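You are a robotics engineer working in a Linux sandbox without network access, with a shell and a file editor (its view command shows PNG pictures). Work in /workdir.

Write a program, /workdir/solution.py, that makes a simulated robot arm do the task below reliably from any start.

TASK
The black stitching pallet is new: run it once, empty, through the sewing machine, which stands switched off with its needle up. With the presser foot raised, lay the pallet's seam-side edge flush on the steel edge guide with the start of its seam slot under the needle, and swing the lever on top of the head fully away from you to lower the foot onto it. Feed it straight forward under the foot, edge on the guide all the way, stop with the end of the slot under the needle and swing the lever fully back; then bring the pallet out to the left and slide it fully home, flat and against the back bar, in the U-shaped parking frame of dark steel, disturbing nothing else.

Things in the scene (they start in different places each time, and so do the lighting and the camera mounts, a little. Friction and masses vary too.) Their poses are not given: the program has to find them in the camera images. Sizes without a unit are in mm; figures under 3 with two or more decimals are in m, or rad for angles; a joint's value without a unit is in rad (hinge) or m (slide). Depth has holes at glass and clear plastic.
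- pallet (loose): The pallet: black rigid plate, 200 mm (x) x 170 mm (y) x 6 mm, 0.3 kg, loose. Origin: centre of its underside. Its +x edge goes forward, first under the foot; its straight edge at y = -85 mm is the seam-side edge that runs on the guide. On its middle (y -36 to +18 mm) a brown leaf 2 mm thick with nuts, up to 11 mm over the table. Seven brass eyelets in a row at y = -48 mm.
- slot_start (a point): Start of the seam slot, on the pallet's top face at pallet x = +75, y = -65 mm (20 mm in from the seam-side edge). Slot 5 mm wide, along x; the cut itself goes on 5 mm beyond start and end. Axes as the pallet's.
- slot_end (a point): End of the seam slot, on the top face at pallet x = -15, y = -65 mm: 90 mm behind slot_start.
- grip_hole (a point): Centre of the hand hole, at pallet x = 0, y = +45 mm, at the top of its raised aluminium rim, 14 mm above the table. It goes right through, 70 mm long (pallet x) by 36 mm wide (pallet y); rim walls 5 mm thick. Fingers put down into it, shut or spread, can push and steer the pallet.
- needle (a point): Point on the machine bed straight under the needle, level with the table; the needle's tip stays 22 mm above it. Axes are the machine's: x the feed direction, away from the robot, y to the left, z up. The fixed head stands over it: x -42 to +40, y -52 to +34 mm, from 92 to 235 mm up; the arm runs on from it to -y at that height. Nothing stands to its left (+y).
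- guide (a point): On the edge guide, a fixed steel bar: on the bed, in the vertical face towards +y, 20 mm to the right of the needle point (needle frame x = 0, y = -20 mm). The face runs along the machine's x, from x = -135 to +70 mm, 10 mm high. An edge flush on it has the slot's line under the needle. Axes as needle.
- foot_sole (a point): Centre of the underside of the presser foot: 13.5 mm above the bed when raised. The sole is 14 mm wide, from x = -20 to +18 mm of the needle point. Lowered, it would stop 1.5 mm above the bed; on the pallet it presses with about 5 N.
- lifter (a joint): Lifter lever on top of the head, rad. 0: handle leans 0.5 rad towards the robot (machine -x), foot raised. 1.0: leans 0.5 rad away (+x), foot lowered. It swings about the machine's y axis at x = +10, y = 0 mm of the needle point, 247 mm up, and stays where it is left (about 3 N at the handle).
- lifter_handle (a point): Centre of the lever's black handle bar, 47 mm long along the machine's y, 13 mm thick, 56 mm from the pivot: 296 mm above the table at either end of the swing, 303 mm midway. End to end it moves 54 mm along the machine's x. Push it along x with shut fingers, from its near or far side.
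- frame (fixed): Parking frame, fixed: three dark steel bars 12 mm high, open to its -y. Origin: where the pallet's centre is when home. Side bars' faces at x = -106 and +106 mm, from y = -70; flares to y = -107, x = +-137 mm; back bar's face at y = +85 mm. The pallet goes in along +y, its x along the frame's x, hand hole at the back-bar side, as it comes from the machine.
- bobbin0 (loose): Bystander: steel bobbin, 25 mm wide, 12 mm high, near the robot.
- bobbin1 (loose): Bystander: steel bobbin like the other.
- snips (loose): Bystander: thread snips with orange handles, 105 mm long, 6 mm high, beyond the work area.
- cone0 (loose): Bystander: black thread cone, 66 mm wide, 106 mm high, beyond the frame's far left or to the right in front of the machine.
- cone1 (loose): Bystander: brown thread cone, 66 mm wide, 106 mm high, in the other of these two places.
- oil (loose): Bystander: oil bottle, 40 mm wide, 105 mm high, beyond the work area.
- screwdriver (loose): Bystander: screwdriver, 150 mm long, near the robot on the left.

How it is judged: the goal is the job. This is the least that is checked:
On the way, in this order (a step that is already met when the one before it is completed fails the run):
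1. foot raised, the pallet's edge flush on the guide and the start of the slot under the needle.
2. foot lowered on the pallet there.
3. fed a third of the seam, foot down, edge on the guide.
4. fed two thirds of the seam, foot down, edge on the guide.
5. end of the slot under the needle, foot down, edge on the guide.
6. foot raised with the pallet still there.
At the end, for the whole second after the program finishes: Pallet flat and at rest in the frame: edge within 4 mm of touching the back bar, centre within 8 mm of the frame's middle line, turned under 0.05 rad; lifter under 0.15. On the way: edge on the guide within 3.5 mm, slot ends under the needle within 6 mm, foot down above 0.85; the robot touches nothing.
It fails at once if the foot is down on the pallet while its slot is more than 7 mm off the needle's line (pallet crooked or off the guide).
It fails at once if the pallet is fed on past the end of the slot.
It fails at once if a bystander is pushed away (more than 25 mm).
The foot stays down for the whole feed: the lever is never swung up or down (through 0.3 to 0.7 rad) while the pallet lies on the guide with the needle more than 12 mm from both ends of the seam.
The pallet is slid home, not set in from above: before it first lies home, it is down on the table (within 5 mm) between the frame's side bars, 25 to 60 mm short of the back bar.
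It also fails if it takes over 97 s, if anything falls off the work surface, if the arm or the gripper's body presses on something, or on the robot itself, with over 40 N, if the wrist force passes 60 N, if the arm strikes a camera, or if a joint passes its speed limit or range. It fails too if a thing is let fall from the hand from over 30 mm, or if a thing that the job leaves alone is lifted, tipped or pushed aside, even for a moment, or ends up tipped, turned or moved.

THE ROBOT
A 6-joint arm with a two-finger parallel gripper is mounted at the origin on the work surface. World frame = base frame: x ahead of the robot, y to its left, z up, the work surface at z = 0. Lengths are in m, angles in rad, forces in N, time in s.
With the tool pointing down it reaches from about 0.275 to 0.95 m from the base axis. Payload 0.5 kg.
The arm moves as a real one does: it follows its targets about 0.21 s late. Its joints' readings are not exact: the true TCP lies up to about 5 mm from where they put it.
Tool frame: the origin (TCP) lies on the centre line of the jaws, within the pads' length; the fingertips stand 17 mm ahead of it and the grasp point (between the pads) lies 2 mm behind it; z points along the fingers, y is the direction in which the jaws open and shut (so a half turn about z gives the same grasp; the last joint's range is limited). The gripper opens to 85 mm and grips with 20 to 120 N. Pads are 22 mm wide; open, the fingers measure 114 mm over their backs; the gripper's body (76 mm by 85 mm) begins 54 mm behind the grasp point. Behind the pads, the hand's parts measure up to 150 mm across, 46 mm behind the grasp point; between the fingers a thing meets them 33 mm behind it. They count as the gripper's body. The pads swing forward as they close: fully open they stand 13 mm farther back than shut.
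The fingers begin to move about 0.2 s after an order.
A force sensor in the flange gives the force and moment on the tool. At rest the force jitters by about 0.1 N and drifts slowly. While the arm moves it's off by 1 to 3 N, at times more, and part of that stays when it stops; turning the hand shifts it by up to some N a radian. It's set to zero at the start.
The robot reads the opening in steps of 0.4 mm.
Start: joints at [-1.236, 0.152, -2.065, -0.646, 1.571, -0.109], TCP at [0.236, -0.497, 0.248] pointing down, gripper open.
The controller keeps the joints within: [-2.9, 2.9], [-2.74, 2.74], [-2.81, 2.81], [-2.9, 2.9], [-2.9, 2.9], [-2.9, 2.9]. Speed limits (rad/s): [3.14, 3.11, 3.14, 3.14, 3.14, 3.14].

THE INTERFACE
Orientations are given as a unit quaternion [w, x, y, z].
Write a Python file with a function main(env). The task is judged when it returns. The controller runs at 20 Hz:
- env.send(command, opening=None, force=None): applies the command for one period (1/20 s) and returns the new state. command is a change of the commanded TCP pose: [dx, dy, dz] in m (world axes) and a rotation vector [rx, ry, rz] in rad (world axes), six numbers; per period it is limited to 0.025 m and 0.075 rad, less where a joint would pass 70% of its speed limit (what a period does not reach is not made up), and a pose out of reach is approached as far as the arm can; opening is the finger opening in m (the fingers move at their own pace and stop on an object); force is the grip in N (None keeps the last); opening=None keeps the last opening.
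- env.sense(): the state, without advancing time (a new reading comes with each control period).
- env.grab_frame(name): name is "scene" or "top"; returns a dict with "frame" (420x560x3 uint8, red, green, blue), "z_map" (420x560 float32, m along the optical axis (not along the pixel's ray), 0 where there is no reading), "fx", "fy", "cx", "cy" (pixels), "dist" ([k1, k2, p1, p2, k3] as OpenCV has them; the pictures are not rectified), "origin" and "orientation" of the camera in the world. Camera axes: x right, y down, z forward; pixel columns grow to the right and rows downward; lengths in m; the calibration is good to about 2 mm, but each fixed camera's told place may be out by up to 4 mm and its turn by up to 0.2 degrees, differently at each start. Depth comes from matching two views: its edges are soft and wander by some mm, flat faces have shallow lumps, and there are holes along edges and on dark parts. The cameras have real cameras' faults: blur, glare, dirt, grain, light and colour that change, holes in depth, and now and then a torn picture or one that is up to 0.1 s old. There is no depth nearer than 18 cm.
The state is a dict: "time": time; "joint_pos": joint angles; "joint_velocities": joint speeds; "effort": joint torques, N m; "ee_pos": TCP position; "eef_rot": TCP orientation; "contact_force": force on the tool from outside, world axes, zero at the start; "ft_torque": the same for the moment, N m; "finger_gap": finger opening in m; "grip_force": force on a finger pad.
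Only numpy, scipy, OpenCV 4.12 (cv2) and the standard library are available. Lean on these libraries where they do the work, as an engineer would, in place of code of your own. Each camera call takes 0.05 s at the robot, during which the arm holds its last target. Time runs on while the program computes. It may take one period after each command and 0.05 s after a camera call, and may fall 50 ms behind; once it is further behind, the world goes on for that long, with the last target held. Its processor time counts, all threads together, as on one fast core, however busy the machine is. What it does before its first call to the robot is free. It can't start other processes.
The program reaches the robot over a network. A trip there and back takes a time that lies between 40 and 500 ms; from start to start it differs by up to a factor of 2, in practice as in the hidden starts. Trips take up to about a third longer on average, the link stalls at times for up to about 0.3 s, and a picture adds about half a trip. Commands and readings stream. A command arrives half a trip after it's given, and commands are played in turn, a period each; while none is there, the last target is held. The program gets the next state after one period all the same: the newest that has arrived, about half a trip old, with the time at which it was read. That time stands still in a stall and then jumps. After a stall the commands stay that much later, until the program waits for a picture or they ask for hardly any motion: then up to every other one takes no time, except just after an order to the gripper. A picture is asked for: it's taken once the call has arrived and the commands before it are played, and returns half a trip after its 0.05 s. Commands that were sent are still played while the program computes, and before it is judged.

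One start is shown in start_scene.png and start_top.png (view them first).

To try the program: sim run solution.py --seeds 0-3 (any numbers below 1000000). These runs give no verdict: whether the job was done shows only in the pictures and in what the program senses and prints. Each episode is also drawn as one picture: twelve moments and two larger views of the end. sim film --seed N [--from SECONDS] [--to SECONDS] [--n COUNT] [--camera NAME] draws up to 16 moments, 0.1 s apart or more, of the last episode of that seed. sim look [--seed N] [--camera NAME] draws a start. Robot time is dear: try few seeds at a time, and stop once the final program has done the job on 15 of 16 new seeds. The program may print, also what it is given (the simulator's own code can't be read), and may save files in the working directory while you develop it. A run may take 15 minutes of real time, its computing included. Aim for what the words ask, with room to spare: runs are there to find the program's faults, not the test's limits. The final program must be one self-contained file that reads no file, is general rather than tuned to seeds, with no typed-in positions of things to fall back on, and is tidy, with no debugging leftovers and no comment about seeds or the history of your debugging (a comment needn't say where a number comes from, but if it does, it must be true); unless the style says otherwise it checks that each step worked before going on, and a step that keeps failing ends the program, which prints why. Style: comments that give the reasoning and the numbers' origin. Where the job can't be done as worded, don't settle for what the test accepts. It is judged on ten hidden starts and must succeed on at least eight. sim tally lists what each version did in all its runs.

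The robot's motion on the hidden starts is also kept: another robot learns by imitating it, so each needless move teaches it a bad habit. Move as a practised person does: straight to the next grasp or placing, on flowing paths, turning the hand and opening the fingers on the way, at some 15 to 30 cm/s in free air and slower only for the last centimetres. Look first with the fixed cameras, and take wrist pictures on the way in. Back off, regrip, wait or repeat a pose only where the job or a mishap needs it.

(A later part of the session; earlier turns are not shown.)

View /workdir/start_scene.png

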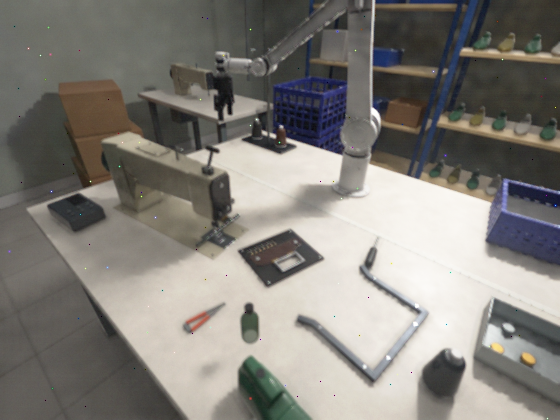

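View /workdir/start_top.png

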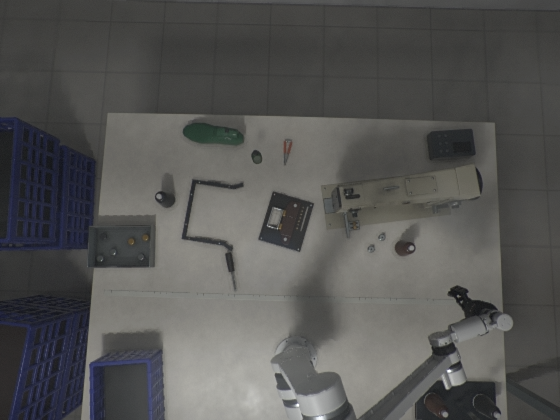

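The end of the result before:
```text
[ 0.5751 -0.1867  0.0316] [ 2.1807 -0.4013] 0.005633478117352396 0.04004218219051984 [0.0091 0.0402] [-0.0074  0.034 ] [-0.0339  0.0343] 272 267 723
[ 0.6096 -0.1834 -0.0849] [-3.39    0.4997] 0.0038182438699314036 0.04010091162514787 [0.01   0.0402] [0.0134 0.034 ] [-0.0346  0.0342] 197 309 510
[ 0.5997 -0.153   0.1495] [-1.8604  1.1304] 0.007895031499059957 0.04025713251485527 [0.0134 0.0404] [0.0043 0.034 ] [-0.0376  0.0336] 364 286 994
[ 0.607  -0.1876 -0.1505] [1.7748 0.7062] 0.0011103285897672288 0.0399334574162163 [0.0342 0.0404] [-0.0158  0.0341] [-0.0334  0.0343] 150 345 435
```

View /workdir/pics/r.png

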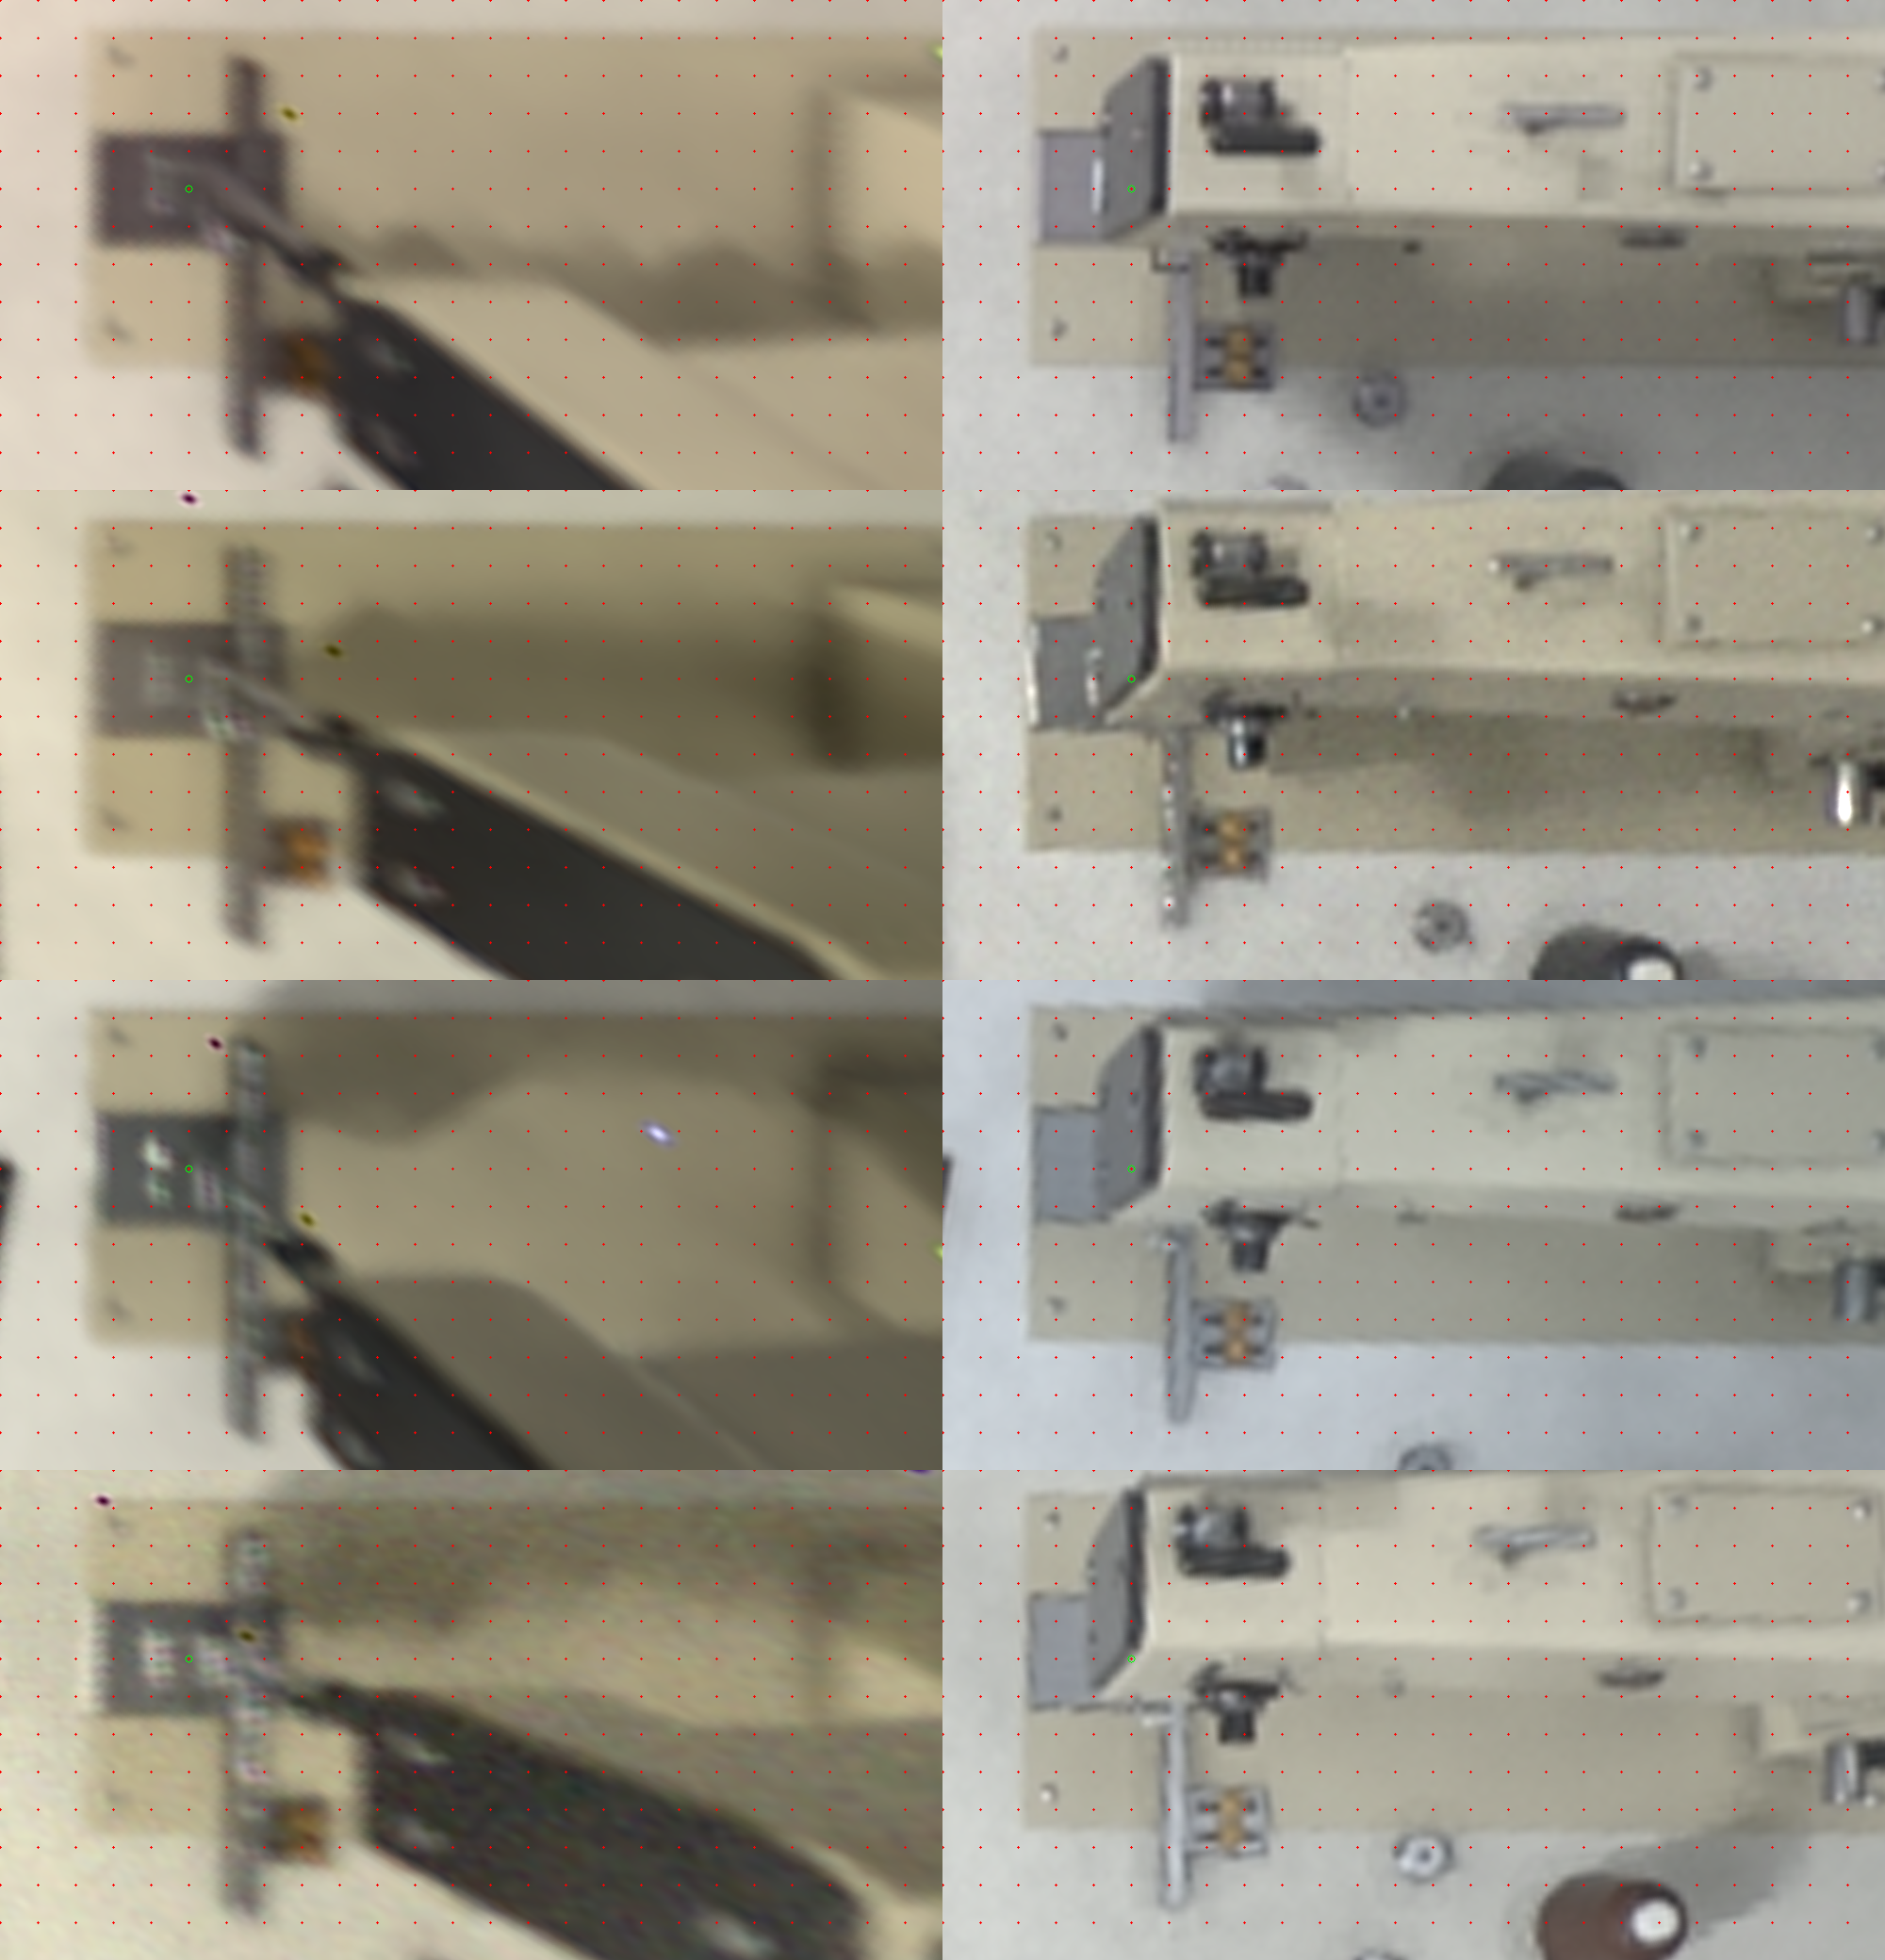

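```bash
cd /workdir; cat > exp_body.py <<'E'
import pickle
def main(env):
    log=[];pics=[]
    try: run(env,log,pics)
    finally: pickle.dump((log,pics),open("data/exp.pkl","wb"))
def run(env,log,pics):
    np.set_printoptions(precision=4,suppress=True)
    v=View([env.grab_frame("scene") for i in range(3)])
    pal=fit(v,PALLET,coarse(v,PALLET)[1]); m=machine0(v)[0]
    s=env.sense(); print(pal,m,s["time"])
    R=Rotation.from_quat(s["eef_rot"],scalar_first=True).as_matrix()
    cur=np.r_[s["ee_pos"],np.arctan2(R[1,0],R[0,0])+np.pi/2]
    tag=[""]
    def step(t,**k):
        nonlocal s
        d=t-cur; s=env.send([*d[:3],0,0,d[3]],**k); cur[:]=t; log.append((tag[0],cur.copy(),s)); return s
    def go(t,T,**k):
        a=cur.copy(); n=int(T*20)
        for i in range(1,n+1):
            u=i/n; step(a+(t-a)*u*u*(3-2*u),**k)
    def wait(T,**k): go(cur.copy(),T,**k)
    def W(q,x,y,z): return np.r_[q[:2]+rot2(q[2])@[x,y],z,q[2]]
    def creep(d,vel,dist,lim):
        f0=s["contact_force"].copy()
        for i in range(int(dist/vel*20)):
            step(cur+np.r_[d,0]*vel/20)
            if -(s["contact_force"]-f0)@d>lim: break
        wait(.8)
    def pic(): pics.append((tag[0],s,env.grab_frame("scene"),env.grab_frame("top")))
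    go(W(pal,0,.045,.08),3.5,opening=.02,force=20); wait(.5); tag[0]="hover"; pic()
    go(W(pal,0,.045,.025),1); wait(.5)
    tag[0]="touch"; creep(np.array([0,0,-1.]),.005,.016,5)
    z=s["ee_pos"][2]+.001
    go(np.r_[cur[:2],z,cur[3]],.4); tag[0]="spread"; wait(1.5,opening=.07,force=20); pic()
    tag[0]="slide"; go(W(m,-.075,.12,z),2.5); wait(.5); pic()
    ey=np.r_[rot2(m[2])[:,1],0]; ex=np.r_[rot2(m[2])[:,0],0]
    tag[0]="guide"; creep(-ey,.006,.02,10); pic()
    go(cur+np.r_[ey,0]*.001,.3)
    hold=cur.copy(); tag[0]="release"; wait(.8,opening=.0)
    tag[0]="up"; go(cur+[0,0,.33,0],2); go(W(m,-.05,0,.34),1); go(W(m,-.05,0,.303),.6); wait(.5); pic()
    tag[0]="lever"; creep(ex,.015,.085,9); pic()
    go(cur-np.r_[ex,0]*.015,.5); wait(.5); pic()
E
cat per.py exp_body.py > exp.py; sim run exp.py --seeds 0
cat > lg.py <<'E'
import pickle,numpy as np,sys
np.set_printoptions(precision=1,suppress=True,linewidth=200)
log,pics=pickle.load(open(sys.argv[1],'rb'))
for i,(t,c,s) in enumerate(log):
    if t in sys.argv[3:] and i%int(sys.argv[2])==0: print(t,"%.2f"%s["time"],c[:3]*1000,(s["ee_pos"]-c[:3])*1000,s["contact_force"],s["ft_torque"]*100,"%.1f %.1f"%(s["finger_gap"]*1000,s["grip_force"]))
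E
python3 lg.py data/exp.pkl 2 touch spread slide guide release lever; ls pics
```

```text
seed 0: stopped at 30.62 s: the force at the wrist passed 60 N (30.62 s, 0.66 s of it while the program computed)
  peaks (forces smoothed over 0.04 s; joint_speed as a share of its limit): {'wrist_N': 60.1, 'joint_speed': 0.24}
  printed:
    [0.5201 0.0456 0.1352] [ 0.6074 -0.1879 -0.1522] 1.225
seed 0 drawn, picture: /workdir/pics/film_5_0.png
1 run
touch 7.16 [514.   90.2  24.8] [ 0.3 -0.5  1.5] [ 1.7 -0.3  0.6] [-1.8 -5.4 -0.7] 19.9 0.0
touch 7.28 [514.   90.2  24.2] [ 0.3 -0.5  1.8] [ 1.9 -0.4 -0.1] [-0.7 -6.5  0.4] 19.9 0.0
touch 7.38 [514.   90.2  23.8] [ 0.3 -0.5  2.1] [ 2.3 -0.5  0. ] [-2.9 -6.6 -0.3] 19.9 0.0
touch 7.47 [514.   90.2  23.2] [ 0.2 -0.5  2.3] [ 2.2 -0.6 -0.2] [-2.2 -7.9 -0.3] 19.9 0.0
touch 7.58 [514.   90.2  22.8] [ 0.2 -0.5  2.3] [ 2.3 -0.3 -0.1] [-0.7 -7.7 -0.5] 19.9 0.0
touch 7.66 [514.   90.2  22.2] [ 0.2 -0.5  2.3] [ 2.3 -0.2 -0. ] [-0.5 -7.3  0.3] 19.9 0.0
touch 7.78 [514.   90.2  21.8] [ 0.2 -0.5  2.2] [ 2.3 -0.  -0. ] [-0.3 -8.3 -0.1] 19.9 0.0
touch 7.88 [514.   90.2  21.2] [ 0.2 -0.5  2.2] [ 2.4 -0.   0.1] [-1.6 -8.5 -0.5] 19.9 0.0
touch 7.97 [514.   90.2  20.7] [ 0.2 -0.5  2.3] [ 1.9 -0.7  0. ] [-2.9 -7.9 -0.6] 19.9 0.0
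touch 8.06 [514.   90.2  20.2] [ 0.2 -0.5  2.3] [ 2.4 -0.3  0. ] [-1.  -7.6 -0.1] 19.9 0.0
touch 8.17 [514.   90.2  19.7] [ 0.2 -0.5  2.3] [ 1.9 -0.5  0.3] [-1.6 -8.1  0.1] 19.9 0.0
touch 8.28 [514.   90.2  19.2] [ 0.2 -0.5  2.3] [ 2.1 -0.5  0.3] [-2.8 -6.5 -0.9] 19.9 0.0
touch 8.38 [514.   90.2  18.7] [ 0.2 -0.5  2.3] [ 1.8 -1.   0.1] [-2.8 -7.3 -0.7] 19.9 0.0
touch 8.46 [514.   90.2  18.2] [ 0.2 -0.5  2.3] [ 1.8 -0.6  0.6] [-2.5 -7.4  0.1] 19.9 0.0
touch 8.57 [514.   90.2  17.7] [ 0.2 -0.5  2.3] [ 1.9 -0.8  0.1] [-1.6 -7.9 -0.5] 19.9 0.0
touch 8.67 [514.   90.2  17.2] [ 0.2 -0.5  2.3] [ 1.7 -1.   0. ] [-1.2 -6.5 -0. ] 19.9 0.0
touch 8.78 [514.   90.2  16.7] [ 0.2 -0.5  2.3] [ 2.7 -0.7  0.1] [-1.8 -6.8 -1.2] 19.9 0.0
touch 8.88 [514.   90.2  16.2] [ 0.2 -0.5  2.3] [ 1.9 -0.7 -0.2] [-1.  -7.2  0.5] 19.9 0.0
touch 8.97 [514.   90.2  15.7] [ 0.2 -0.5  2.3] [ 1.9 -1.4  0.5] [-2.7 -6.5  0.1] 19.9 0.0
touch 9.07 [514.   90.2  15.2] [ 0.2 -0.5  2.3] [ 1.6 -1.2  0.4] [-2.8 -6.6 -1.1] 19.9 0.0
touch 9.15 [514.   90.2  14.7] [ 0.2 -0.5  2.5] [-1.1 -1.   5.6] [-6.6 43.7 -0.5] 19.9 2.7
touch 9.28 [514.   90.2  14.7] [ 0.5 -0.4  2.5] [-4.  -1.  11.7] [-11.1 106.8   0. ] 19.9 5.4
touch 9.37 [514.   90.2  14.7] [ 0.6 -0.4  2.4] [-9.9 -1.7 20.2] [-23.4 234.9  -1.7] 19.9 9.9
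touch 9.45 [514.   90.2  14.7] [ 0.6 -0.4  2.4] [-12.6  -1.8  23.3] [-28.1 283.6  -0.7] 19.9 11.5
touch 9.57 [514.   90.2  14.7] [ 0.8 -0.4  2.4] [-9.6 -1.7 21.5] [-21.  227.7  -1.9] 19.9 10.5
touch 9.68 [514.   90.2  14.7] [ 0.8 -0.4  2.4] [-11.5  -2.1  23.5] [-24.8 259.4  -0.9] 19.9 11.5
touch 9.78 [514.   90.2  14.7] [ 0.8 -0.4  2.4] [-11.4  -1.9  23.6] [-25.4 259.   -0.3] 19.9 11.5
touch 9.85 [514.   90.2  14.7] [ 0.8 -0.4  2.4] [-11.   -1.8  23.7] [-25.3 258.9  -1.3] 19.9 11.5
touch 9.97 [514.   90.2  14.7] [ 0.8 -0.4  2.4] [-11.3  -1.9  23.5] [-25.1 258.6  -0.3] 19.9 11.5
touch 10.07 [514.   90.2  15.3] [ 0.8 -0.4  1.9] [-11.5  -2.   23.7] [-24.4 259.7  -1.5] 19.9 11.5
touch 10.18 [514.   90.2  16.5] [ 0.8 -0.4  0.7] [-11.1  -2.   23.5] [-25.3 259.1  -1.5] 19.9 11.5
touch 10.27 [514.   90.2  17.6] [ 0.8 -0.4 -0.5] [-11.2  -1.7  23.3] [-25.8 259.5  -1.3] 19.9 11.5
touch 10.37 [514.   90.2  18.2] [ 0.8 -0.4 -1. ] [-11.5  -1.9  23.6] [-25.2 258.2  -0.3] 19.9 11.5
spread 10.47 [514.   90.2  18.2] [ 0.8 -0.4 -1. ] [-11.2  -2.2  23.6] [-25.1 258.4  -0.4] 19.9 11.5
spread 10.57 [514.   90.2  18.2] [ 0.8 -0.4 -1. ] [-5.4 -1.5 16.6] [-13.8 135.3  -1.5] 19.9 8.0
spread 10.68 [514.   90.2  18.2] [ 0.7 -0.4 -1. ] [-1.9 -1.  12.3] [-8.3 68.6 -0.5] 19.9 5.8
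spread 10.78 [514.   90.2  18.2] [ 0.2 -0.5 -1.5] [ 1.4 -0.8  0.6] [-2.4 -6.1 -0.2] 32.2 0.0
spread 10.88 [514.   90.2  18.2] [-0.2 -0.5 -1.8] [ 1.8 -0.6 -1.8] [ -0.4 -22.3   5.6] 44.0 20.7
spread 10.97 [514.   90.2  18.2] [-0.1 -0.5 -1.2] [ 1.7 -0.7 -2.1] [ 5.2 -9.7 -1.2] 44.0 20.7
spread 11.07 [514.   90.2  18.2] [ 0.2 -0.5 -0.3] [ 1.2 -0.7 -3. ] [-2.1 -2.9 -5.8] 44.0 20.7
spread 11.17 [514.   90.2  18.2] [ 0.4 -0.4  0.2] [ 0.8 -0.8 -2.9] [-3.3  5.9 -4.8] 44.0 20.7
spread 11.28 [514.   90.2  18.2] [ 0.5 -0.4  0.5] [ 0.7 -0.9 -3. ] [-3.   9.6 -4.8] 44.0 20.7
spread 11.36 [514.   90.2  18.2] [ 0.6 -0.4  0.7] [ 0.8 -0.8 -3.1] [-3.3 11.1 -5.4] 44.0 20.7
spread 11.47 [514.   90.2  18.2] [ 0.6 -0.4  0.8] [ 1.2 -0.8 -3.4] [-1.5 11.1 -4.3] 44.0 20.7
spread 11.57 [514.   90.2  18.2] [ 0.6 -0.4  0.8] [ 1.1 -0.6 -3. ] [-2.6 10.7 -4.1] 44.0 20.7
spread 11.65 [514.   90.2  18.2] [ 0.7 -0.4  0.9] [ 1.1 -0.5 -2.8] [-3.1 10.9 -4.3] 44.0 20.7
spread 11.77 [514.   90.2  18.2] [ 0.7 -0.4  0.9] [ 1.1 -0.9 -3.1] [-3.9 10.4 -4.9] 44.0 20.7
spread 11.87 [514.   90.2  18.2] [ 0.7 -0.4  0.9] [ 1.  -1.  -2.8] [-2.4  9.7 -4.9] 44.0 20.7
slide 12.39 [514.2  89.5  18.2] [0.4 0.3 0.9] [ 1.8 -0.4 -2.9] [ 2.3 -0.6  0.9] 44.0 20.7
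slide 12.49 [514.7  87.5  18.2] [-0.3  2.3  0.8] [ 2.1 -0.4 -2.7] [ 1.7 -4.9  3.8] 44.0 20.7
slide 12.59 [515.5  84.3  18.2] [-1.1  5.4  0.8] [ 2.  -0.4 -3. ] [ 0.7 -4.8  3.6] 44.0 20.7
slide 12.69 [516.6  80.   18.2] [-2.2  9.7  0.8] [ 2.1 -0.5 -2.9] [ 1.2 -3.9  4.7] 44.0 20.7
slide 12.79 [517.9  74.8  18.2] [-3.4 13.7  0.8] [ 1.9  0.7 -2.9] [ 9.2 -1.7 -0.5] 44.0 20.7
slide 12.89 [519.5  68.7  18.2] [-4.4 16.3  0.7] [ 1.5 -0.2 -2.6] [ 7.4 -3.9  0. ] 44.0 20.7
slide 12.97 [521.2  61.9  18.2] [-5.6 19.2  0.6] [ 2.9 -0.3 -2. ] [  9.  -10.6   1.4] 44.0 20.7
slide 13.07 [523.1  54.4  18.2] [-6.8 21.2  0.5] [ 3.   0.6 -2.4] [ 10.7 -16.1   4.1] 44.0 20.7
slide 13.19 [525.1  46.4  18.2] [-7.6 22.   0.5] [ 2.   0.4 -2.1] [  8.5 -14.6   3.2] 44.0 20.7
slide 13.29 [527.2  38.1  18.2] [-6.9 23.5  1.2] [ 2.3 -0.1 -3.2] [ 7.  -3.7 -0.7] 44.0 20.7
slide 13.38 [529.4  29.4  18.2] [-6.6 25.4  1.8] [ 2.5 -0.1 -3.3] [ 7.5  2.2 -3.2] 44.0 20.7
slide 13.49 [531.6  20.6  18.2] [-6.  25.7  2.3] [ 1.2  0.4 -2.7] [ 8.2  0.5 -1.9] 44.0 20.7
slide 13.57 [533.9  11.7  18.2] [-6.6 27.7  1.9] [ 2.7 -0.6 -3. ] [ 7.  -0.4 -2. ] 44.0 20.7
slide 13.68 [536.1   2.9  18.2] [-6.7 27.3  1.2] [ 3.3 -0.1 -2.3] [ 7.5  0.5 -2.4] 44.0 20.7
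slide 13.78 [538.3  -5.8  18.2] [-6.9 28.   0.9] [ 2.3 -0.6 -1.1] [ 7.8 -2.6 -2.3] 44.0 20.7
slide 13.88 [540.4 -14.1  18.2] [-6.6 26.8  0.8] [ 1.8 -1.  -2.9] [ 8.2 -1.9 -1.5] 44.0 20.7
slide 13.99 [542.4 -22.1  18.2] [-6.3 25.6  0.8] [ 2.  -0.3 -0.9] [ 7.2 -3.9 -1.9] 44.0 20.7
slide 14.07 [544.3 -29.6  18.2] [-6.6 26.8  0.7] [ 3.   0.2 -1.6] [ 5.  -2.4 -2.4] 44.0 20.7
slide 14.18 [546.  -36.4  18.2] [-5.9 24.   0.7] [ 2.7 -0.4 -1.9] [ 4.5 -5.3 -2.6] 44.0 20.7
slide 14.28 [547.6 -42.5  18.2] [-5.5 22.2  0.7] [ 3.3 -1.  -2.4] [ 4.1 -5.2 -2.1] 44.0 20.7
slide 14.39 [548.9 -47.7  18.2] [-4.7 19.3  0.7] [ 3.4 -1.5 -2.5] [ 3.2 -4.3 -1.9] 44.0 20.7
slide 14.49 [550.  -52.   18.2] [-4.1 16.7  0.7] [ 3.4 -0.5 -2.1] [ 4.6 -5.2 -2.2] 44.0 20.7
slide 14.59 [550.8 -55.2  18.2] [-3.4 13.8  0.7] [ 3.6 -0.8 -3. ] [ 3.9 -5.3 -2.7] 44.0 20.7
slide 14.67 [551.3 -57.2  18.2] [-2.9 11.7  0.7] [ 3.4 -0.9 -2.1] [ 5.9 -6.9 -1.1] 44.0 20.7
slide 14.78 [551.5 -57.9  18.2] [-1.7  7.1  0.7] [ 3.5 -1.  -1.8] [ 2.9 -6.7 -1.8] 44.0 20.7
slide 14.88 [551.5 -57.9  18.2] [-0.9  4.   0.7] [ 3.7 -1.9 -3. ] [ 1.9 -6.9 -2.2] 44.0 20.7
slide 14.97 [551.5 -57.9  18.2] [-0.4  1.6  0.7] [ 3.2 -0.8 -2.6] [ 3.1 -6.4 -2.4] 44.0 20.7
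slide 15.08 [551.5 -57.9  18.2] [-0.1  0.4  0.7] [ 3.  -0.8 -2.2] [ 3.4 -5.7 -1.7] 44.0 20.7
slide 15.19 [551.5 -57.9  18.2] [ 0.1 -0.1  0.7] [ 3.4 -1.  -2.1] [ 3.  -5.9 -2.5] 44.0 20.7
slide 15.29 [551.5 -57.9  18.2] [ 0.1 -0.2  0.7] [ 3.2 -1.  -2.3] [ 3.7 -5.9 -2.2] 44.0 20.7
guide 15.79 [551.4 -58.5  18.2] [0.2 0.2 0.7] [ 3.6 -1.3 -2.6] [ 3.  -6.8 -2.4] 44.0 20.7
guide 15.88 [551.3 -59.1  18.2] [0.3 0.7 0.7] [ 3.6 -1.3 -2.5] [ 4.2 -5.6 -2.1] 44.0 20.7
guide 15.97 [551.2 -59.7  18.2] [0.4 1.1 0.7] [ 3.4 -0.7 -2.5] [ 5.4 -8.3 -0.8] 44.0 20.7
guide 16.09 [551.1 -60.3  18.2] [0.5 1.2 0.7] [ 3.7 -0.9 -2.3] [ 5.8 -8.4  0.1] 44.0 20.7
guide 16.19 [551.  -60.9  18.2] [0.5 1.3 0.7] [ 4.1 -1.1 -2.7] [ 4.7 -6.8 -2.1] 44.0 20.7
guide 16.29 [550.9 -61.4  18.2] [0.5 1.3 0.7] [ 3.4 -1.2 -2.3] [ 5.  -6.3 -2.6] 44.0 20.7
guide 16.38 [550.8 -62.   18.2] [0.6 1.5 0.7] [ 2.9 -1.5 -2.4] [ 4.9 -5.5 -1.4] 44.0 20.7
guide 16.48 [550.7 -62.6  18.2] [0.6 1.4 0.7] [ 4.  -1.1 -2.7] [ 6.  -7.2 -2.2] 44.0 20.7
guide 16.58 [550.6 -63.2  18.2] [0.6 1.4 0.7] [ 3.8 -0.9 -2.6] [ 5.1 -7.1 -2.4] 44.0 20.7
guide 16.69 [550.5 -63.8  18.2] [0.6 1.4 0.7] [ 3.1 -0.5 -2.7] [ 6.2 -6.1 -1.4] 44.0 20.7
guide 16.77 [550.5 -64.4  18.2] [0.7 1.6 0.7] [ 3.5 -0.8 -2.7] [ 5.  -7.5 -2. ] 44.0 20.7
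guide 16.88 [550.4 -65.   18.2] [0.7 1.6 0.7] [ 4.3 -1.3 -2.4] [ 4.8 -7.2 -2.2] 44.0 20.7
guide 16.98 [550.3 -65.6  18.2] [0.7 1.6 0.7] [ 4.1 -1.2 -2.3] [ 3.8 -7.3 -1.9] 44.0 20.7
guide 17.09 [550.2 -66.2  18.2] [0.7 1.5 0.7] [ 3.9 -1.1 -1.7] [ 5.4 -8.5 -1.3] 44.0 20.7
guide 17.18 [550.1 -66.8  18.2] [0.8 1.6 0.7] [ 3.5 -1.  -2.5] [ 4.7 -7.1 -1.9] 44.0 20.7
guide 17.28 [550.  -67.4  18.2] [0.8 1.5 0.7] [ 3.8 -1.  -2.5] [ 4.4 -8.4 -1.8] 44.0 20.7
guide 17.37 [549.9 -68.   18.2] [0.8 1.6 0.7] [ 3.7 -1.5 -2.8] [ 3.  -7.6 -1.5] 44.0 20.7
guide 17.48 [549.8 -68.6  18.2] [0.8 1.5 0.7] [ 3.6 -1.7 -3.1] [ 1.7 -6.2 -2.6] 44.0 20.7
guide 17.59 [549.7 -69.2  18.2] [0.8 1.5 0.7] [ 3.4 -1.2 -3.3] [ 4.1 -5.3 -2.1] 44.0 20.7
guide 17.68 [549.6 -69.8  18.2] [0.9 1.7 0.7] [ 4.   1.2 -2.9] [ 46.5 -24.5  -8.3] 44.0 20.8
guide 17.78 [549.5 -70.3  18.2] [1.  2.2 0.7] [ 4.7  2.7 -2.6] [ 75.7 -31.4 -12.7] 44.0 20.8
guide 17.89 [549.5 -70.9  18.2] [1.1 2.7 0.7] [ 5.7  5.4 -2.4] [113.8 -44.4 -19.8] 44.0 20.8
guide 17.98 [549.4 -71.5  18.2] [1.3 3.3 0.7] [ 6.   6.4 -2.1] [136.6 -52.7 -25.5] 44.0 20.8
guide 18.08 [549.3 -72.1  18.2] [1.4 3.8 0.7] [ 7.   7.8 -1.9] [162.5 -58.8 -30.8] 44.0 20.8
guide 18.19 [549.2 -72.4  18.2] [1.5 4.  0.7] [ 7.3  8.9 -1.7] [187.  -70.7 -32.6] 44.0 20.8
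guide 18.29 [549.2 -72.4  18.2] [1.5 3.9 0.8] [ 8.2 10.5 -1.5] [212.1 -78.5 -39. ] 44.0 20.9
guide 18.38 [549.2 -72.4  18.2] [1.6 3.8 0.8] [ 8.1 11.4 -1.2] [228.2 -79.7 -40.7] 44.0 20.9
guide 18.48 [549.2 -72.4  18.2] [1.6 3.8 0.8] [ 8.6 11.8 -1.1] [241.2 -82.9 -45.3] 44.0 20.9
guide 18.59 [549.2 -72.4  18.2] [1.6 3.8 0.8] [ 8.4 12.2 -0.8] [246.7 -84.6 -46.5] 44.0 20.9
guide 18.68 [549.2 -72.4  18.2] [1.6 3.8 0.8] [ 8.3 12.4 -0.9] [247.1 -83.9 -46.5] 44.0 20.9
guide 18.77 [549.2 -72.4  18.2] [1.6 3.8 0.8] [ 8.3 12.3 -1.1] [249.  -83.6 -46.6] 44.0 20.9
guide 18.88 [549.2 -72.4  18.2] [1.6 3.8 0.8] [ 8.3 12.2 -1.2] [249.6 -83.5 -46.9] 44.0 20.9
guide 19.38 [549.2 -72.3  18.2] [1.6 3.7 0.8] [ 8.4 12.6 -0.8] [249.2 -83.5 -47.5] 44.0 20.9
guide 19.47 [549.3 -71.9  18.2] [1.5 3.3 0.8] [ 8.2 12.3 -1. ] [248.8 -83.  -47.3] 44.0 20.9
guide 19.59 [549.4 -71.5  18.2] [1.4 2.9 0.8] [ 8.4 12.3 -1.1] [249.1 -83.  -47.4] 44.0 20.9
release 19.68 [549.4 -71.4  18.2] [1.4 2.8 0.8] [ 8.5 12.1 -1.2] [249.6 -82.9 -47.5] 44.0 20.9
release 19.78 [549.4 -71.4  18.2] [1.4 2.8 0.8] [ 8.9 12.5 -0.9] [249.5 -83.8 -47.1] 44.0 20.9
release 19.88 [549.4 -71.4  18.2] [1.4 2.8 0.8] [ 8.4 12.2 -0.9] [249.5 -83.5 -46.8] 44.0 20.9
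release 19.98 [549.4 -71.4  18.2] [1.4 2.8 0.8] [ 8.3 12.2 -1.1] [249.1 -84.3 -47.2] 44.0 20.9
release 20.07 [549.4 -71.4  18.2] [1.4 2.8 0.8] [ 8.5 12.4 -1. ] [249.  -84.3 -46.6] 44.0 20.9
release 20.19 [549.4 -71.4  18.2] [ 0.9 -0.1  0.8] [ 4.2 -2.1  0.3] [ -8.4 -15.2   0.7] 35.6 0.0
release 20.29 [549.4 -71.4  18.2] [ 0.7 -1.   0.8] [ 3.8 -1.8 -0.4] [ -5.8 -12.8  -0.4] 20.3 0.0
release 20.38 [549.4 -71.4  18.2] [ 0.7 -1.2  0.8] [ 3.8 -1.8 -0.3] [ -6.6 -12.9  -0.7] 6.9 0.0
lever 25.01 [ 558.7 -180.4  303. ] [-0.5 -0.3  0.8] [ 3.  -1.6  0.4] [ -5.6 -11.9  -0.3] 0.0 0.0
lever 25.12 [ 560.2 -180.6  303. ] [-2.  -0.1  0.8] [ 3.4 -1.8  0.2] [ -6.4 -11.1   0.4] 0.0 0.0
lever 25.22 [ 561.7 -180.9  303. ] [-3.5  0.1  0.5] [ 3.5 -1.9  0.5] [ -5.6 -10.2   0.3] 0.0 0.0
lever 25.32 [ 563.2 -181.1  303. ] [-4.9  0.3 -0.5] [ 3.  -1.4  0.5] [ -5.6 -12.3   0.3] 0.0 0.0
lever 25.43 [ 564.6 -181.3  303. ] [-6.2  0.4 -1.9] [ 3.6 -1.8 -0.5] [ -5.  -13.5   0.1] 0.0 0.0
lever 25.51 [ 566.1 -181.5  303. ] [-6.4  0.1 -1.7] [ 3.6 -2.4  0.2] [ -6.6 -11.1  -0.4] 0.0 0.0
lever 25.62 [ 567.6 -181.8  303. ] [-5.5 -0.7 -0.3] [ 3.8 -2.1 -0.3] [ -5.7 -11.5  -0.2] 0.0 0.0
lever 25.73 [ 569.1 -182.   303. ] [-5.  -1.4  0.4] [ 2.6 -1.8  0.6] [ -5.7 -11.1   0.1] 0.0 0.0
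lever 25.78 [ 570.6 -182.2  303. ] [-5.7 -1.5  0.5] [ 3.2 -1.5  0.2] [ -7.6 -10.5  -0.6] 0.0 0.0
lever 25.78 [ 572.1 -182.5  303. ] [-7.2 -1.2  0.5] [ 3.2 -1.5  0.2] [ -7.6 -10.5  -0.6] 0.0 0.0
lever 26.02 [ 573.5 -182.7  303. ] [-4.9 -0.4  0.6] [ 3.  -1.7  0.3] [ -4.8 -13.6  -0.3] 0.0 0.0
lever 26.12 [ 575.  -182.9  303. ] [-5.5  0.1  0.6] [ 3.6 -2.1  0.1] [ -6.9 -11.5  -0.9] 0.0 0.0
lever 26.22 [ 576.5 -183.1  303. ] [-6.2  0.4  0.7] [ 2.7 -1.9 -0.8] [ -6.7 -10.   -1. ] 0.0 0.0
lever 26.32 [ 578.  -183.4  303. ] [-6.5  0.5  0.8] [ 2.9 -2.3 -0.6] [-7.1 -9.6 -1.4] 0.0 0.0
lever 26.41 [ 579.5 -183.6  303. ] [-6.8  0.6  0.7] [ 0.1 -1.9  0.5] [-0.7 40.9 -1. ] -0.0 1.5
lever 26.52 [ 581.  -183.8  303. ] [-6.4  0.5  1.5] [-2.2  0.5  4.8] [23.9 79.5 -0.2] -0.0 3.4
lever 26.60 [ 582.4 -184.   303. ] [-6.7  0.5  1.8] [-1.6 -1.3  3.7] [ 5.8 63.5 -1.3] -0.0 2.6
lever 26.71 [ 583.9 -184.3  303. ] [-6.9  0.5  1.1] [-0.4 -1.3  1.6] [ 2.5 49.6 -0.6] -0.0 1.8
lever 26.82 [ 585.4 -184.5  303. ] [-6.9  0.6  0.2] [-0.3 -1.8  1.6] [ 0.2 42.6 -1. ] -0.0 1.6
lever 26.92 [ 586.9 -184.7  303. ] [-6.8  0.6  0.2] [ 0.1 -1.2  1. ] [ 1.7 42.6 -1.4] -0.0 1.6
lever 26.92 [ 588.4 -185.   303. ] [-8.3  0.9  0.2] [ 0.1 -1.2  1. ] [ 1.7 42.6 -1.4] -0.0 1.6
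lever 26.92 [ 589.9 -185.2  303. ] [-9.8  1.1  0.2] [ 0.1 -1.2  1. ] [ 1.7 42.6 -1.4] -0.0 1.6
lever 27.23 [ 591.3 -185.4  303. ] [-6.5  0.6  0.6] [ 0.4 -1.1  1.1] [ 2.7 35.8 -0.9] -0.0 1.4
lever 27.32 [ 592.8 -185.6  303. ] [-6.6  0.6  0.7] [ 1.  -1.1  0.4] [ 0.5 33.9 -0.5] -0.0 1.4
lever 27.41 [ 594.3 -185.9  303. ] [-6.7  0.6  0.7] [ 0.7 -1.5  1.4] [ 1.3 32.4 -0.7] -0.0 1.3
lever 27.52 [ 595.8 -186.1  303. ] [-6.6  0.6  0.7] [ 1.  -0.8  1.5] [ 0.6 31.9 -1.4] -0.0 1.3
lever 27.62 [ 597.3 -186.3  303. ] [-6.6  0.6  0.7] [ 0.5 -0.9  1.2] [ 0.8 31.8 -1. ] -0.0 1.3
lever 27.73 [ 598.7 -186.5  303. ] [-6.5  0.6  0.7] [ 0.3 -1.5  0.7] [-1.  31.3 -1.1] -0.0 1.2
lever 27.82 [ 600.2 -186.8  303. ] [-6.5  0.6  0.7] [ 0.5 -1.5  0.9] [-0.7 30.2 -1.3] -0.0 1.2
lever 27.92 [ 601.7 -187.   303. ] [-6.6  0.6  0.7] [ 1.  -1.7  0.9] [-0.1 28.6  0. ] -0.0 1.2
lever 28.02 [ 603.2 -187.2  303. ] [-6.6  0.6  0.7] [ 0.9 -1.2  0.9] [-1.  28.1 -1.7] -0.0 1.2
lever 28.12 [ 604.7 -187.5  303. ] [-6.6  0.6  0.7] [ 0.6 -1.3  1.2] [-0.5 27.4 -1.7] -0.0 1.1
lever 28.23 [ 606.2 -187.7  303. ] [-6.5  0.6  0.7] [ 0.6 -1.5  0.8] [-3.  27.2 -1.8] -0.0 1.1
lever 28.32 [ 607.6 -187.9  303. ] [-6.5  0.6  0.7] [ 1.1 -1.6  1.2] [-2.7 25.8 -0.9] -0.0 1.1
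lever 28.42 [ 609.1 -188.1  303. ] [-6.6  0.6  0.7] [ 0.5 -1.5  1.4] [-2.8 25.8 -1.8] -0.0 1.1
lever 28.42 [ 610.6 -188.4  303. ] [-8.1  0.8  0.7] [ 0.5 -1.5  1.4] [-2.8 25.8 -1.8] -0.0 1.1
lever 28.42 [ 612.1 -188.6  303. ] [-9.6  1.   0.7] [ 0.5 -1.5  1.4] [-2.8 25.8 -1.8] -0.0 1.1
lever 28.72 [ 613.6 -188.8  303. ] [-6.7  0.6  0.6] [ 1.1 -1.1  0.8] [-3.7 32.5 -1.1] -0.0 1.3
lever 28.81 [ 615.1 -189.   303. ] [-7.   0.6  0.5] [ 0.5 -1.3  0.9] [-2.1 36.  -0.8] -0.0 1.3
lever 28.93 [ 616.5 -189.3  303. ] [-7.2  0.6  0.4] [ 0.5 -2.   0.6] [-7.7 37.3 -1. ] -0.0 1.3
lever 29.02 [ 618.  -189.5  303. ] [-7.5  0.7  0.3] [ 0.7 -1.7  0.6] [-8.7 39.2 -1.5] -0.0 1.4
lever 29.12 [ 619.5 -189.7  303. ] [-7.5  0.7  0.2] [ 0.6 -2.3 -0.2] [-12.6  43.3  -1.6] -0.0 1.4
lever 29.21 [ 621. -190.  303.] [-7.9  0.7  0. ] [-0.1 -2.9 -1.4] [-14.8  48.1  -2.7] -0.0 1.5
lever 29.32 [ 622.5 -190.2  303. ] [-7.7  0.8 -0.1] [ 0.2 -2.3 -1. ] [-6.7 50.  -1.7] -0.0 1.6
lever 29.43 [ 624.  -190.4  303. ] [-7.6  0.9  0. ] [-0.3 -1.6 -1.5] [-1.7 52.1 -1. ] -0.0 1.7
lever 29.52 [ 625.4 -190.6  303. ] [-7.6  0.9  0.2] [-0.9 -0.6 -1.7] [ 2.3 54.8 -1.7] -0.0 1.7
lever 29.62 [ 626.9 -190.9  303. ] [-7.6  0.9  0.3] [-0.9 -0.6 -2.6] [ 5.1 56.6 -0.4] -0.0 1.8
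lever 29.72 [ 628.4 -191.1  303. ] [-7.5  0.9  0.5] [-0.3 -1.1 -2.2] [ 6.6 55.1 -1.5] -0.0 1.8
lever 29.82 [ 629.9 -191.3  303. ] [-7.3  0.7  0.8] [-0.6  0.1 -1.1] [ 8.3 55.8 -0.1] -0.0 1.7
lever 29.90 [ 631.4 -191.5  303. ] [-7.5  0.7  1. ] [-0.4 -0.6 -1.5] [ 7.1 54.7 -1.1] -0.0 1.5
lever 30.01 [ 632.8 -191.8  303. ] [-7.6  0.7  0.9] [-7.   0.4  3.8] [ 30.  174.6  -0.6] -0.0 5.7
lever 30.12 [ 632.8 -191.8  303. ] [-7.2  0.6  0.8] [-17.5   3.2   9. ] [ 80.6 355.    2. ] -0.0 11.4
lever 30.15 [ 632.8 -191.8  303. ] [-7.1  0.6  0.8] [-19.9   3.5  10.3] [ 91.  394.5   2.1] -0.0 12.8
lever 30.15 [ 632.8 -191.8  303. ] [-7.1  0.6  0.8] [-19.9   3.5  10.3] [ 91.  394.5   2.1] -0.0 12.8
lever 30.43 [ 632.8 -191.8  303. ] [-6.2  0.3  0.4] [-43.9  10.   22.6] [206.5 836.    3.6] -0.0 27.0
lever 30.52 [ 632.8 -191.8  303. ] [-6.1  0.3  0.4] [-48.   10.8  24.9] [225.8 909.4   4.7] -0.0 29.3
c.png
film_5_0.png
m0.png
m1.png
m2.png
m3.png
o0.png
o1.png
o2.png
o3.png
r.png
```

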